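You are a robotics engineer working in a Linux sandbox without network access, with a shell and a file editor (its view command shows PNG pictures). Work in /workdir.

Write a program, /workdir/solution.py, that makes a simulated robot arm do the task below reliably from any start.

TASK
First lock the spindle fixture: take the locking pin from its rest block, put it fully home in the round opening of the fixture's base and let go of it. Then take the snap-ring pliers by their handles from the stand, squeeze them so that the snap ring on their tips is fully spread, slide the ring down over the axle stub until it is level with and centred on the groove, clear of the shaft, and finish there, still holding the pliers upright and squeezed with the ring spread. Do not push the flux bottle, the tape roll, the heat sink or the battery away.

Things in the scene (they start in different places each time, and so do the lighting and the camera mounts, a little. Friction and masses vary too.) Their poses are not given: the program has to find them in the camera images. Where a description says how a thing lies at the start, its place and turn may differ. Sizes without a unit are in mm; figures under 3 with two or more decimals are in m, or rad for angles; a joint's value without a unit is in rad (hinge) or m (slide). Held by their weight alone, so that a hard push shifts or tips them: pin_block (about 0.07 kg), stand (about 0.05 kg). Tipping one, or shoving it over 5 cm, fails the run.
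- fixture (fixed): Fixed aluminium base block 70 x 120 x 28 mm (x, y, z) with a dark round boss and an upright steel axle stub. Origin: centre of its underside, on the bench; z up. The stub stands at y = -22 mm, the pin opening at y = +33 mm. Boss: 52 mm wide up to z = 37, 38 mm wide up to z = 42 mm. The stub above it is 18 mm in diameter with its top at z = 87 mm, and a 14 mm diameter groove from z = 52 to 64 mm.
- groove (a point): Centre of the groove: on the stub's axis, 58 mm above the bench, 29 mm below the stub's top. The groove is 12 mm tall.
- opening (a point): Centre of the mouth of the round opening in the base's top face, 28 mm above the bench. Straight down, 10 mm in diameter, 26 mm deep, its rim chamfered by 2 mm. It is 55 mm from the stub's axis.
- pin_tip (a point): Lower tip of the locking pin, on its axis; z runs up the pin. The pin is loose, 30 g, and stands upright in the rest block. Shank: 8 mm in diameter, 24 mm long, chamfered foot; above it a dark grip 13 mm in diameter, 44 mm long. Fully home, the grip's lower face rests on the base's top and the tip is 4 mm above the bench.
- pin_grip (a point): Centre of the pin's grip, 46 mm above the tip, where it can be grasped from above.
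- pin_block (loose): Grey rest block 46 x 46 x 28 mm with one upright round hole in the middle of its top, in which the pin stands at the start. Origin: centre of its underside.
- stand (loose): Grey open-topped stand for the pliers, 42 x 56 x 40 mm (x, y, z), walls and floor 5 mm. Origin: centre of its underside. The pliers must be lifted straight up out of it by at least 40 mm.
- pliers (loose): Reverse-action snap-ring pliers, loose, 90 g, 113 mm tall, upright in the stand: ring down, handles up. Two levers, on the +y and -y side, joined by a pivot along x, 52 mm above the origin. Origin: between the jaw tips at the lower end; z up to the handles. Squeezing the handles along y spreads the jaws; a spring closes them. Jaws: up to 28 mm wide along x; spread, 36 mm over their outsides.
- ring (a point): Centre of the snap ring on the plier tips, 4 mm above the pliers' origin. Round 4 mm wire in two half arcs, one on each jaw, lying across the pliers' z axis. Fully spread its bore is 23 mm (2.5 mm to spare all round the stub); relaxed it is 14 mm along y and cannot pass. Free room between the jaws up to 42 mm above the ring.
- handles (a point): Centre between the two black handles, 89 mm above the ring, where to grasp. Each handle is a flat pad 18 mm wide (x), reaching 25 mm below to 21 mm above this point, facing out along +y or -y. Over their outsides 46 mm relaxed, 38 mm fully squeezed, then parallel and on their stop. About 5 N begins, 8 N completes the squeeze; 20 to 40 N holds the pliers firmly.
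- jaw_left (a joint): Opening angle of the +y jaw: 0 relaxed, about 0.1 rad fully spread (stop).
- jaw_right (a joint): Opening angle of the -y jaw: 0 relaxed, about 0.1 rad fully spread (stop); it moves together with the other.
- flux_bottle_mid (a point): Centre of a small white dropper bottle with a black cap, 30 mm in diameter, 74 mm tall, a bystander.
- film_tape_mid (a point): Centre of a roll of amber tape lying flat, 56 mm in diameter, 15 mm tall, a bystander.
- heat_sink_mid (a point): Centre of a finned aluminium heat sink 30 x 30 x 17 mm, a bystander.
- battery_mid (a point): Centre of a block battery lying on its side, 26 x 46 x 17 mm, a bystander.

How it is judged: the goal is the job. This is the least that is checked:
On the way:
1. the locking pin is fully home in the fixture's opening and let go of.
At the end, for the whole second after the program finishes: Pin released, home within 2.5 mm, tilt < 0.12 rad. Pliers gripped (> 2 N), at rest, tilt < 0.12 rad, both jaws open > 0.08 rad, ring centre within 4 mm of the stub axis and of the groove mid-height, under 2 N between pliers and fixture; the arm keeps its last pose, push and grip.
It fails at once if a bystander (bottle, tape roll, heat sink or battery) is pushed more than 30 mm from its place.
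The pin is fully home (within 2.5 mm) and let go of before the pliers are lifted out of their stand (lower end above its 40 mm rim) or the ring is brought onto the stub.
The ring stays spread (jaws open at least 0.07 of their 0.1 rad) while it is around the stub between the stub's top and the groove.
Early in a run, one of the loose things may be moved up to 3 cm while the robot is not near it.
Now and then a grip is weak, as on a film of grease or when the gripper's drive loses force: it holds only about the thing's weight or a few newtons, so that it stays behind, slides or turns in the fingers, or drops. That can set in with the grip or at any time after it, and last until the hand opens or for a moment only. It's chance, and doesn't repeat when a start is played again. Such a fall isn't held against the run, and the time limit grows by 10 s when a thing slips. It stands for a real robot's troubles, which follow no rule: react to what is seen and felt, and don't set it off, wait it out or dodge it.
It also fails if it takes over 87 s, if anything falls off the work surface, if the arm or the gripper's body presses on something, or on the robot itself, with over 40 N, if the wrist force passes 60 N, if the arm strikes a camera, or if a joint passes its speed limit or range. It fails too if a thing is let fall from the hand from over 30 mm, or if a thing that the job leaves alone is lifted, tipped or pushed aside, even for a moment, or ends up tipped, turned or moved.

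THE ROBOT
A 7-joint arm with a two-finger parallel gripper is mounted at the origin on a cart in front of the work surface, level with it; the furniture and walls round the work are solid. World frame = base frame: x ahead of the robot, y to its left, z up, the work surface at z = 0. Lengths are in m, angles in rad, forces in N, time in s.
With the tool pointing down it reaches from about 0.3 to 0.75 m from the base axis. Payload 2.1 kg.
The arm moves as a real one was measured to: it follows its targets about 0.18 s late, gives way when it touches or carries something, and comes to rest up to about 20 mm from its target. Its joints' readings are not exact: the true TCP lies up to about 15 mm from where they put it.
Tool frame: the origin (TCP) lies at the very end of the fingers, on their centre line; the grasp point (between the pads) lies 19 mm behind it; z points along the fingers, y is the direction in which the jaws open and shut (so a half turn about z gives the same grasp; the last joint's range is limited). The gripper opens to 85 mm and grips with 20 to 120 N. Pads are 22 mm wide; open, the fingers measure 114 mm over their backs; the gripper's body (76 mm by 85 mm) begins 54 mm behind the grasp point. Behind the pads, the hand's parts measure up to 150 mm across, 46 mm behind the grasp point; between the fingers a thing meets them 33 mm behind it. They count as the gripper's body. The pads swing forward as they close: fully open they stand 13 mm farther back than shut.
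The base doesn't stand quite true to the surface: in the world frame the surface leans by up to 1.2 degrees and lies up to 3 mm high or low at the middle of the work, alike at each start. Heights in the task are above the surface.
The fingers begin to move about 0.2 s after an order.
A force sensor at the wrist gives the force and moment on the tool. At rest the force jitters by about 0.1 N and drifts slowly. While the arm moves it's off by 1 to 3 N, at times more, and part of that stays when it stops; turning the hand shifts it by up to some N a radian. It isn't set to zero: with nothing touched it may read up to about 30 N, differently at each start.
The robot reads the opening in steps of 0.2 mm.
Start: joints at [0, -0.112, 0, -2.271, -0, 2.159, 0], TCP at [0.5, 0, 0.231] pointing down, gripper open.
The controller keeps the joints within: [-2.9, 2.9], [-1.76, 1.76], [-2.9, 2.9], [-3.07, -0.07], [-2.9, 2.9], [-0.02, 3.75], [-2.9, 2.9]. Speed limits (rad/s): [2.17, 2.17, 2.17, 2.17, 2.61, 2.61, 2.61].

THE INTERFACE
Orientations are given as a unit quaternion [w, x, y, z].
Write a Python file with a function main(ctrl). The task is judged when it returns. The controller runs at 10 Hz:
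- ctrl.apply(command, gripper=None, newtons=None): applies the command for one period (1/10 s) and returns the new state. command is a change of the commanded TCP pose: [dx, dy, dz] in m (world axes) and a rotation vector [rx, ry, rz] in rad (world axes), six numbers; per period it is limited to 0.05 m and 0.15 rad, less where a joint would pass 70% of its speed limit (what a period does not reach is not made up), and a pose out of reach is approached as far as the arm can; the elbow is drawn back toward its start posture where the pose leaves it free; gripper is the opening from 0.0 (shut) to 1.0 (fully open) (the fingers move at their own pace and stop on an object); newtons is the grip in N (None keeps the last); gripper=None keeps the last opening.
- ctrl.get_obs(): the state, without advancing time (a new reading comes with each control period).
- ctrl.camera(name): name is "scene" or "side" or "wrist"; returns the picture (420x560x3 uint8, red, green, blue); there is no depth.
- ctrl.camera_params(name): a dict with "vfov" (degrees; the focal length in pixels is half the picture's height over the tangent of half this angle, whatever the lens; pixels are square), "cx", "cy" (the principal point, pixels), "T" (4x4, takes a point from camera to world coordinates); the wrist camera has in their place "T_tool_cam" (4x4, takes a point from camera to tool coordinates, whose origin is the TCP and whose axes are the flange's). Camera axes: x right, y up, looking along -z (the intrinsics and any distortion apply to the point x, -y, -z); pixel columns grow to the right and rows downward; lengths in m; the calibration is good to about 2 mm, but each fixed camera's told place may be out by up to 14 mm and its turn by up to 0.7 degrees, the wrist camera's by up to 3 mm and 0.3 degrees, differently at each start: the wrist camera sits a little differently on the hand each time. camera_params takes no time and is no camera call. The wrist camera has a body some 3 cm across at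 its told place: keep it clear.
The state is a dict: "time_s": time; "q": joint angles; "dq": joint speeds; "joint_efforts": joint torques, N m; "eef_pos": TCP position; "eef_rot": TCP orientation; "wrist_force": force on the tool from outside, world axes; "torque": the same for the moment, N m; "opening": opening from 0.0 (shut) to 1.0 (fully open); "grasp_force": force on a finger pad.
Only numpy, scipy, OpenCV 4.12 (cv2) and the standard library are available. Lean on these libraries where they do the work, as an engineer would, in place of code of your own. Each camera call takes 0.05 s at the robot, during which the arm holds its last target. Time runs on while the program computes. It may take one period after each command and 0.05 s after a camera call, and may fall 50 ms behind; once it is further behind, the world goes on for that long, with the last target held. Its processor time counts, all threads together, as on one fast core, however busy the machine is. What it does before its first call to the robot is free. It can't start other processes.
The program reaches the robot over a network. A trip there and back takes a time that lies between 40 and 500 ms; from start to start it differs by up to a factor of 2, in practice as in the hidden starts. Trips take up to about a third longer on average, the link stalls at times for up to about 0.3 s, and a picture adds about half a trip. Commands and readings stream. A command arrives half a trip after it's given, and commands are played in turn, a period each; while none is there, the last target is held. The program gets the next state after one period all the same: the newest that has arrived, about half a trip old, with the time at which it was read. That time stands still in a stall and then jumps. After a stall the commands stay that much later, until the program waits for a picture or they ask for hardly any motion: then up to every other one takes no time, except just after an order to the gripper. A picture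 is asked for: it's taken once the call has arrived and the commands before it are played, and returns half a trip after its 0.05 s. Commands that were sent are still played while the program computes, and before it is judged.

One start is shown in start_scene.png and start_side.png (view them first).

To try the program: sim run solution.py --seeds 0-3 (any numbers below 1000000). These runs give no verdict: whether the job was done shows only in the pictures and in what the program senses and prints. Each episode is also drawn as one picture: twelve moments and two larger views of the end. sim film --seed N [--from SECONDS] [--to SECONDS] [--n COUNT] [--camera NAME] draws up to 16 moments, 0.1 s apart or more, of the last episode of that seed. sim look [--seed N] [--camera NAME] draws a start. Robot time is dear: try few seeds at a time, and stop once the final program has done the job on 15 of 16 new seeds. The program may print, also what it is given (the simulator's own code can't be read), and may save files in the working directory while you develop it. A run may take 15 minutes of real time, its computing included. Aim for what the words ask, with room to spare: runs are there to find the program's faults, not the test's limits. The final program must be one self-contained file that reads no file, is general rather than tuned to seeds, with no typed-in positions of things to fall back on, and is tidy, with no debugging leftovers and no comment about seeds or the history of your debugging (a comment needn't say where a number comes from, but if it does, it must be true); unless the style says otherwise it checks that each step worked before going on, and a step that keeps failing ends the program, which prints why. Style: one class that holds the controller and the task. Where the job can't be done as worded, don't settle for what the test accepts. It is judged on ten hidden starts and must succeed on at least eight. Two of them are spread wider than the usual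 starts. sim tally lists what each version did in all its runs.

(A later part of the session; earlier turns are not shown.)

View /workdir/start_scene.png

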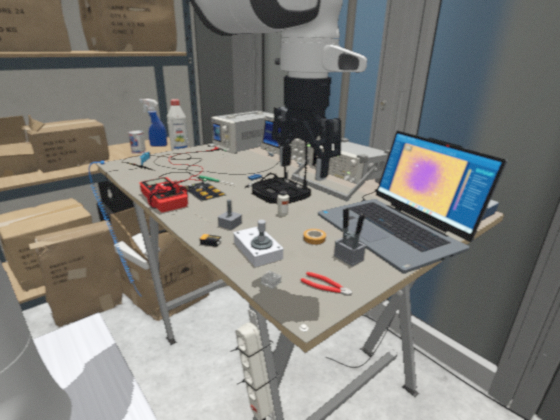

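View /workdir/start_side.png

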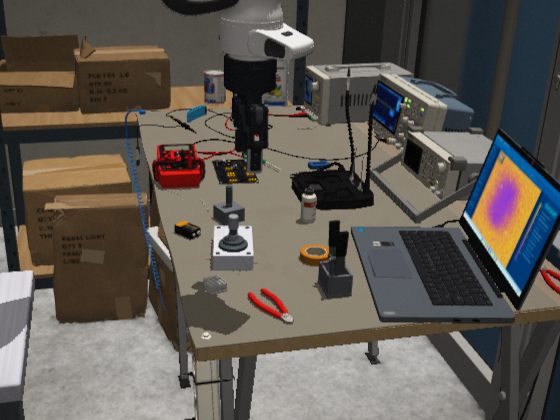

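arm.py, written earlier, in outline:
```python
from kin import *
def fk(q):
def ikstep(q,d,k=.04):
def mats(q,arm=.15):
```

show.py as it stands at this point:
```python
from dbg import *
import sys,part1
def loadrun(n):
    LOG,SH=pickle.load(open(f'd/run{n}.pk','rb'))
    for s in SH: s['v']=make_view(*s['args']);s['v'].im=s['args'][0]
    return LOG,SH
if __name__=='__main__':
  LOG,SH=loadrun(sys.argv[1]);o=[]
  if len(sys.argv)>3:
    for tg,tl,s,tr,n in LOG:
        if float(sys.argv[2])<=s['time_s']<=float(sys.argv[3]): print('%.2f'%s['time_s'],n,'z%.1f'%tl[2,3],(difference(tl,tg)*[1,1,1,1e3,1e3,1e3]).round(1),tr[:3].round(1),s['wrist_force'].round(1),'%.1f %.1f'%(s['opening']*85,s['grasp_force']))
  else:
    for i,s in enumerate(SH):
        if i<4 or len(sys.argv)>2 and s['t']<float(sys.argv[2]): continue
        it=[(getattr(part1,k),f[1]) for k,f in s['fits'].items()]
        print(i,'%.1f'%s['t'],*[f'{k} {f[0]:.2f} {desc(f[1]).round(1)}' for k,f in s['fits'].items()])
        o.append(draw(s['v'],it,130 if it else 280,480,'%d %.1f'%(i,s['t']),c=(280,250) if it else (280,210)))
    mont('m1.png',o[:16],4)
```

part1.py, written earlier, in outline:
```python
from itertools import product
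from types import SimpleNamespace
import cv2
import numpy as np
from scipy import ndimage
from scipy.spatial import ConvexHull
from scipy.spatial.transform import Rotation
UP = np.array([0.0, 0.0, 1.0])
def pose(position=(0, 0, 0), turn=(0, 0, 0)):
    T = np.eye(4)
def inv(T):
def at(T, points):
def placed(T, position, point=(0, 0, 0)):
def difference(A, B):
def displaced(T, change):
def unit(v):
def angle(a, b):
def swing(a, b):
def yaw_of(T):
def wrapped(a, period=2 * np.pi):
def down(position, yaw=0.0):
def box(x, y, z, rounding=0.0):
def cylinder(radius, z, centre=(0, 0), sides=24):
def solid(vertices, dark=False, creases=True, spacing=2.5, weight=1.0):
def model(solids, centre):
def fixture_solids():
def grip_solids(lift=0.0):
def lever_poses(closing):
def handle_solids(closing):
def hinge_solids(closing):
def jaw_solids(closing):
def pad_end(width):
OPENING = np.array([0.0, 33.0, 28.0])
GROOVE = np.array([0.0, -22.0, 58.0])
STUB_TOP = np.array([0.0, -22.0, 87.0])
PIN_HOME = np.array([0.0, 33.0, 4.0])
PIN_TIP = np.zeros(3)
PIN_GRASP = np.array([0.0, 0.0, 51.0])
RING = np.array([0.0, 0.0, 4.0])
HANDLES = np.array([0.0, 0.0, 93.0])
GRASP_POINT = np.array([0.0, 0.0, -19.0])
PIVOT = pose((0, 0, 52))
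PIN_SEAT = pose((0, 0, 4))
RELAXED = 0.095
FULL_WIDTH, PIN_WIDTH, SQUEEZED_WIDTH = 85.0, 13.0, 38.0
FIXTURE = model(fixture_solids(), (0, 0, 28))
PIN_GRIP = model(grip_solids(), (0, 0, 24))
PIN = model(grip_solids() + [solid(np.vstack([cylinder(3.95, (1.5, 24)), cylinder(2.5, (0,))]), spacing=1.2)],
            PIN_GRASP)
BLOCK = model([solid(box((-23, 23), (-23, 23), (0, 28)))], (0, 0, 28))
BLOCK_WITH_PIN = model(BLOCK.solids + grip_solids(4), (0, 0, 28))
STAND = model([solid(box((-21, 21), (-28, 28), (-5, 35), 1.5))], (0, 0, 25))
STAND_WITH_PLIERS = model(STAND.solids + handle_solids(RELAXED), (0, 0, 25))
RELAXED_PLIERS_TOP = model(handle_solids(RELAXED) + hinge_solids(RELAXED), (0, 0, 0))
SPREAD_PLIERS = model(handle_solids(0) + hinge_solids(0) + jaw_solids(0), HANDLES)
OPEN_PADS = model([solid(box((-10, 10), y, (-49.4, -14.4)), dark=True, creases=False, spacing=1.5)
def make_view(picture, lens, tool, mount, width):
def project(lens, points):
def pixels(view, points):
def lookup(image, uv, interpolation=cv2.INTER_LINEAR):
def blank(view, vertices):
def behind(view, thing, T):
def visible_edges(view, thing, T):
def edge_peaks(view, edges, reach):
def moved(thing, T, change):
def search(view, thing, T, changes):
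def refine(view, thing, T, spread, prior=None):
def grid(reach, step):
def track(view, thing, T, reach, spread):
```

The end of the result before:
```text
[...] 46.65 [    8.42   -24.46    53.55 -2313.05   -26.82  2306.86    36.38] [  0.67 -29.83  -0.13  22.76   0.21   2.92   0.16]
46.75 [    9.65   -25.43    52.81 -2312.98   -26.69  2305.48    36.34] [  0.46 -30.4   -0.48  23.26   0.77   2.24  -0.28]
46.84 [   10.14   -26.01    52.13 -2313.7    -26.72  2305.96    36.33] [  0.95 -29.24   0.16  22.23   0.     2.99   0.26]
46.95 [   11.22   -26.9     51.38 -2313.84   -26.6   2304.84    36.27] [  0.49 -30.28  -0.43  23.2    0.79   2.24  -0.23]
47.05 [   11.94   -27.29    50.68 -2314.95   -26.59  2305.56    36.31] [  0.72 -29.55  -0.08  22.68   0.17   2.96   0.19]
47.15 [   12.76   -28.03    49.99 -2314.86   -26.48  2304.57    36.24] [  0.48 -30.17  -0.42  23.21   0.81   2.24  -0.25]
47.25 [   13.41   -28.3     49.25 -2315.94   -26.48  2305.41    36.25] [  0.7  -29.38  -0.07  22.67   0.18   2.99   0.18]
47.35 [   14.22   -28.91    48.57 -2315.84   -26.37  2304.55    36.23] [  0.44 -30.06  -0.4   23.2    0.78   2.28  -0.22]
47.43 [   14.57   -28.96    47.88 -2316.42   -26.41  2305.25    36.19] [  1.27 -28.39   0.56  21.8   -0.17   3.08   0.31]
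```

```bash
cd /workdir; cp solution.py sol_v2.py; cp d/run2.pk d/v2_2.pkl; cp d/run3.pk d/v2_3.pkl; cat > a8.py <<'E'
import pickle,os
os.environ['OPENBLAS_NUM_THREADS']='1'
from arm import *
import sol_v2 as S
np.set_printoptions(precision=2,suppress=True,linewidth=200)
runs=[]
for n in (2,3):
    LOG,SH=pickle.load(open(f'd/v2_{n}.pkl','rb'));LOG=LOG[:480];pt=prev=LOG[0][0];ph=1;tr=np.zeros(3);qs=LOG[0][2]['q'];ds=[]
    i=0;dith=[]
    while i<len(LOG):
        j=i
        while j<len(LOG) and LOG[j][4]==LOG[i][4]:j+=1
        k=LOG[i][4].split('/')[1];p=S.difference(LOG[j-1][0],LOG[max(i-1,0)][0])
        dith+=[k!='hold' and (k!='move' or np.linalg.norm(p[:3])+200*np.linalg.norm(p[3:])<8*(j-i))]*(j-i);i=j
    for l,di in zip(LOG,dith):
        J,K=S.jacobian_and_stiffness(qs);v=np.linalg.pinv(J)@S.difference(l[0],pt)*10;pt=l[0]
        ph=-ph;c=S.displaced(S.pose(tr)@l[0],J@np.linalg.solve(K,S.SAG_TORQUE+.75*S.FRICTION_TORQUE*np.tanh(v/.025)+di*ph*S.DITHER_TORQUE));d=S.difference(c,prev);d[:3]/=1e3;ds.append(d);prev=c;tr=l[3];qs=l[2]['q']
    looks=[i for i,l in enumerate(LOG) if l[4]=='look/hold']
    st={i-3:(LOG[i][1],LOG[i-1][1]) for i in range(9,len(LOG),3) if all(LOG[j][4].endswith('settle') for j in range(i-7,i+1))}
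    load=[0 if l[2]['grasp_force']<5 else .3 if l[2]['opening']<.2 else .9 for l in LOG]
    runs.append((ds,{i:s['args'][2] for i,s in zip(looks,SH)},st,load))
pre=[]
for ds,ch,st,load in runs:
    Q=[LOG[0][2]['q']]
    for d in ds:Q.append(ikstep(Q[-1],d))
    print(abs(np.diff(Q,axis=0)).max(0),np.linalg.norm(np.array(ds)[:,3:],axis=1).max(),np.linalg.norm(np.array(ds)[:,:3],axis=1).max())
    pre.append((Q,[mats(q) for q in Q],ch,st,[-w*jac(q,fk(q)[:3,3])[2] for q,w in zip(Q,load)],[jac(q,fk(q)[:3,3])[2] for q in Q]))
def dif(q,Tm):
    o=[]
    for qq in q: T=fk(qq);T[:3,3]*=1e3;o.append(S.difference(T,Tm)*[1,1,1,200,200,200])
    return np.array(o)
def res(X):
    r=[]
    for Q,Ms,ch,st,ld,jz in pre:
        q=np.tile(Q[0],(len(X),1));v=q*0;lam=q*0
        for i in range(len(Q)-1):
            b=X[:,7:14]+ld[i]+X[:,15:]*jz[i]*2;qp=q
            q,v,lam,_=period(q,v,lam,Q[i],Q[i+1],X[:,:7],b,X[:,14:15]*.1,Ms[i],10)
            if i in st: r.append((dif(q,st[i][0])+dif(qp,st[i][1]))/2)
            if i in ch:
                for _ in range(2):q,v,lam,_=period(q,v,lam,Q[i+1],Q[i+1],X[:,:7],b,1,Ms[i],10)
                r.append(dif(q,ch[i]))
    return np.concatenate(r,1)
x=np.r_[.8,1.2,.65,1.05,.88,.59,.56,.3,1.4,0,-.8,.1,-.05,0,.85,0]
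for it in range(6):
    R=res(np.vstack([x,x+.06*np.eye(16)]));J=(R[1:]-R[0]).T/.06;w=1/(1+(R[0]/1.5)**2)
    print(x,np.median(abs(R[0].reshape(-1,6)),0),R[0].reshape(-1,6).std(0))
    x=x-np.linalg.solve(J.T@(w[:,None]*J)+5*np.eye(16),J.T@(w*R[0]));x[14]=np.clip(x[14],.1,.94)
E
python3 a8.py; python3 - <<'E'
from show import *
import part1
for n in(2,3):
  LOG,SH=loadrun(n)
  I=[i for i,s in enumerate(SH) if 'SPREAD_PLIERS' in s['fits']][:5]
  print(desc(SH[I[0]]['held']))
  for c in(0,-.005,-.01,-.015):
    m=model(handle_solids(c) + hinge_solids(c) + jaw_solids(c), HANDLES)
    for i in I[::4]:
        v=SH[i]['v'];s,T=refine(v,m,SH[i]['fits']['SPREAD_PLIERS'][1],(5,5,5,.1,.1,.1));s,T=refine(v,m,T,(5,5,5,.1,.1,.1));print(c,i,'%.3f'%s,desc(inv(v.tool)@T))
  I=[i for i,s in enumerate(SH) if 'PIN' in s['fits']];print(desc(SH[I[0]]['held']))
  for i in I:
        v=SH[i]['v'];s,T=refine(v,PIN,SH[i]['fits']['PIN'][1],(5,5,5,.1,.1,.1));print(i,'%.3f'%s,desc(inv(v.tool)@T))
E
```

```text
[0.04 0.05 0.03 0.06 0.07 0.1  0.1 ] 0.12305387851148535 0.03016525057637376
[0.04 0.05 0.03 0.07 0.07 0.1  0.11] 0.12252412030704597 0.03807521791570453
[ 0.8   1.2   0.65  1.05  0.88  0.59  0.56  0.3   1.4   0.   -0.8   0.1  -0.05  0.    0.85  0.  ] [0.36 0.42 0.66 0.58 0.69 0.36] [0.51 0.61 0.67 0.26 0.62 0.52]
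[ 0.77  1.24  0.6   1.08  0.85  0.66  0.58  0.4   1.   -0.1  -0.62  0.23  0.06 -0.06  0.76 -0.2 ] [0.41 0.38 0.29 0.24 0.42 0.26] [0.55 0.57 0.6  0.29 0.6  0.47]
[ 0.78  1.28  0.6   1.11  0.89  0.7   0.59  0.48  0.79 -0.14 -0.48  0.23  0.1  -0.07  0.67 -0.37] [0.45 0.39 0.21 0.24 0.39 0.26] [0.56 0.57 0.57 0.3  0.6  0.46]
[ 0.79  1.3   0.59  1.12  0.9   0.72  0.6   0.5   0.65 -0.15 -0.37  0.23  0.13 -0.07  0.63 -0.49] [0.44 0.39 0.21 0.24 0.38 0.27] [0.56 0.58 0.57 0.31 0.59 0.45]
[ 0.78  1.27  0.59  1.09  0.87  0.69  0.6   0.47  0.56 -0.13 -0.3   0.22  0.15 -0.07  0.73 -0.58] [0.43 0.36 0.21 0.25 0.37 0.28] [0.54 0.58 0.57 0.3  0.6  0.46]
[ 0.78  1.28  0.6   1.1   0.88  0.71  0.6   0.48  0.49 -0.14 -0.25  0.23  0.16 -0.07  0.68 -0.63] [0.44 0.37 0.2  0.25 0.37 0.26] [0.55 0.58 0.56 0.31 0.6  0.45]
[-2.93  0.92 76.22  7.44  0.24  0.11]
0 13 0.515 [-0.9  -1.63 79.89 12.76 15.73 -0.07]
0 17 0.500 [-0.97 -1.64 79.99 14.77 15.95 -0.07]
-0.005 13 0.540 [-1.01 -1.66 79.4   9.07 16.18 -0.02]
-0.005 17 0.518 [-1.13 -1.69 79.4  11.13 16.7  -0.06]
-0.01 13 0.519 [-1.13 -1.66 78.88  5.38 16.32 -0.01]
-0.01 17 0.509 [-1.23 -1.7  78.86  7.14 16.85 -0.04]
-0.015 13 0.475 [-1.25 -1.96 78.42  3.02 21.41 -0.19]
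-0.015 17 0.476 [-1.3  -1.91 78.45  4.38 20.76 -0.15]
[ -1.41   0.25  33.26   0.18 -10.93  -0.1 ]
6 0.769 [-0.79 -0.47 37.2  23.79  3.98 -1.14]
7 0.675 [-0.75 -0.52 37.3  24.3   4.74 -2.55]
8 0.675 [-0.85 -0.53 37.16 24.27  5.16 -2.55]
9 0.670 [-0.78 -0.52 37.28 24.42  4.56 -2.83]
[-2.47 -1.23 76.47  8.01  2.62 -0.03]
0 14 0.485 [ 0.55  0.38 79.96 12.77 -3.79 -0.02]
0 18 0.474 [ 0.5   0.4  80.11 14.64 -4.08 -0.08]
-0.005 14 0.507 [ 0.45  0.39 79.5   9.11 -3.75  0.07]
-0.005 18 0.491 [ 0.47  0.36 79.56  9.21 -3.37 -0.05]
-0.01 14 0.481 [ 0.35  0.38 79.05  5.82 -3.36  0.07]
-0.01 18 0.472 [ 0.37  0.35 78.98  4.79 -3.04  0.01]
-0.015 14 0.441 [ 0.4   0.22 79.23  6.45  0.55  0.11]
-0.015 18 0.434 [ 0.44  0.12 78.87  2.49  1.33 -0.02]
[-1.19  0.04 32.21  6.56 -9.71 -0.16]
6 0.758 [ 0.28 -0.37 34.71 20.07  1.64 -2.48]
7 0.692 [ 0.16 -0.35 34.51 19.8   1.69 -2.28]
8 0.696 [ 0.17 -0.39 34.54 19.91  2.12 -2.27]
9 0.689 [ 0.16 -0.38 34.45 19.13  2.46 -2.21]
10 0.696 [ 0.18 -0.38 34.63 21.09  2.36 -2.41]
```

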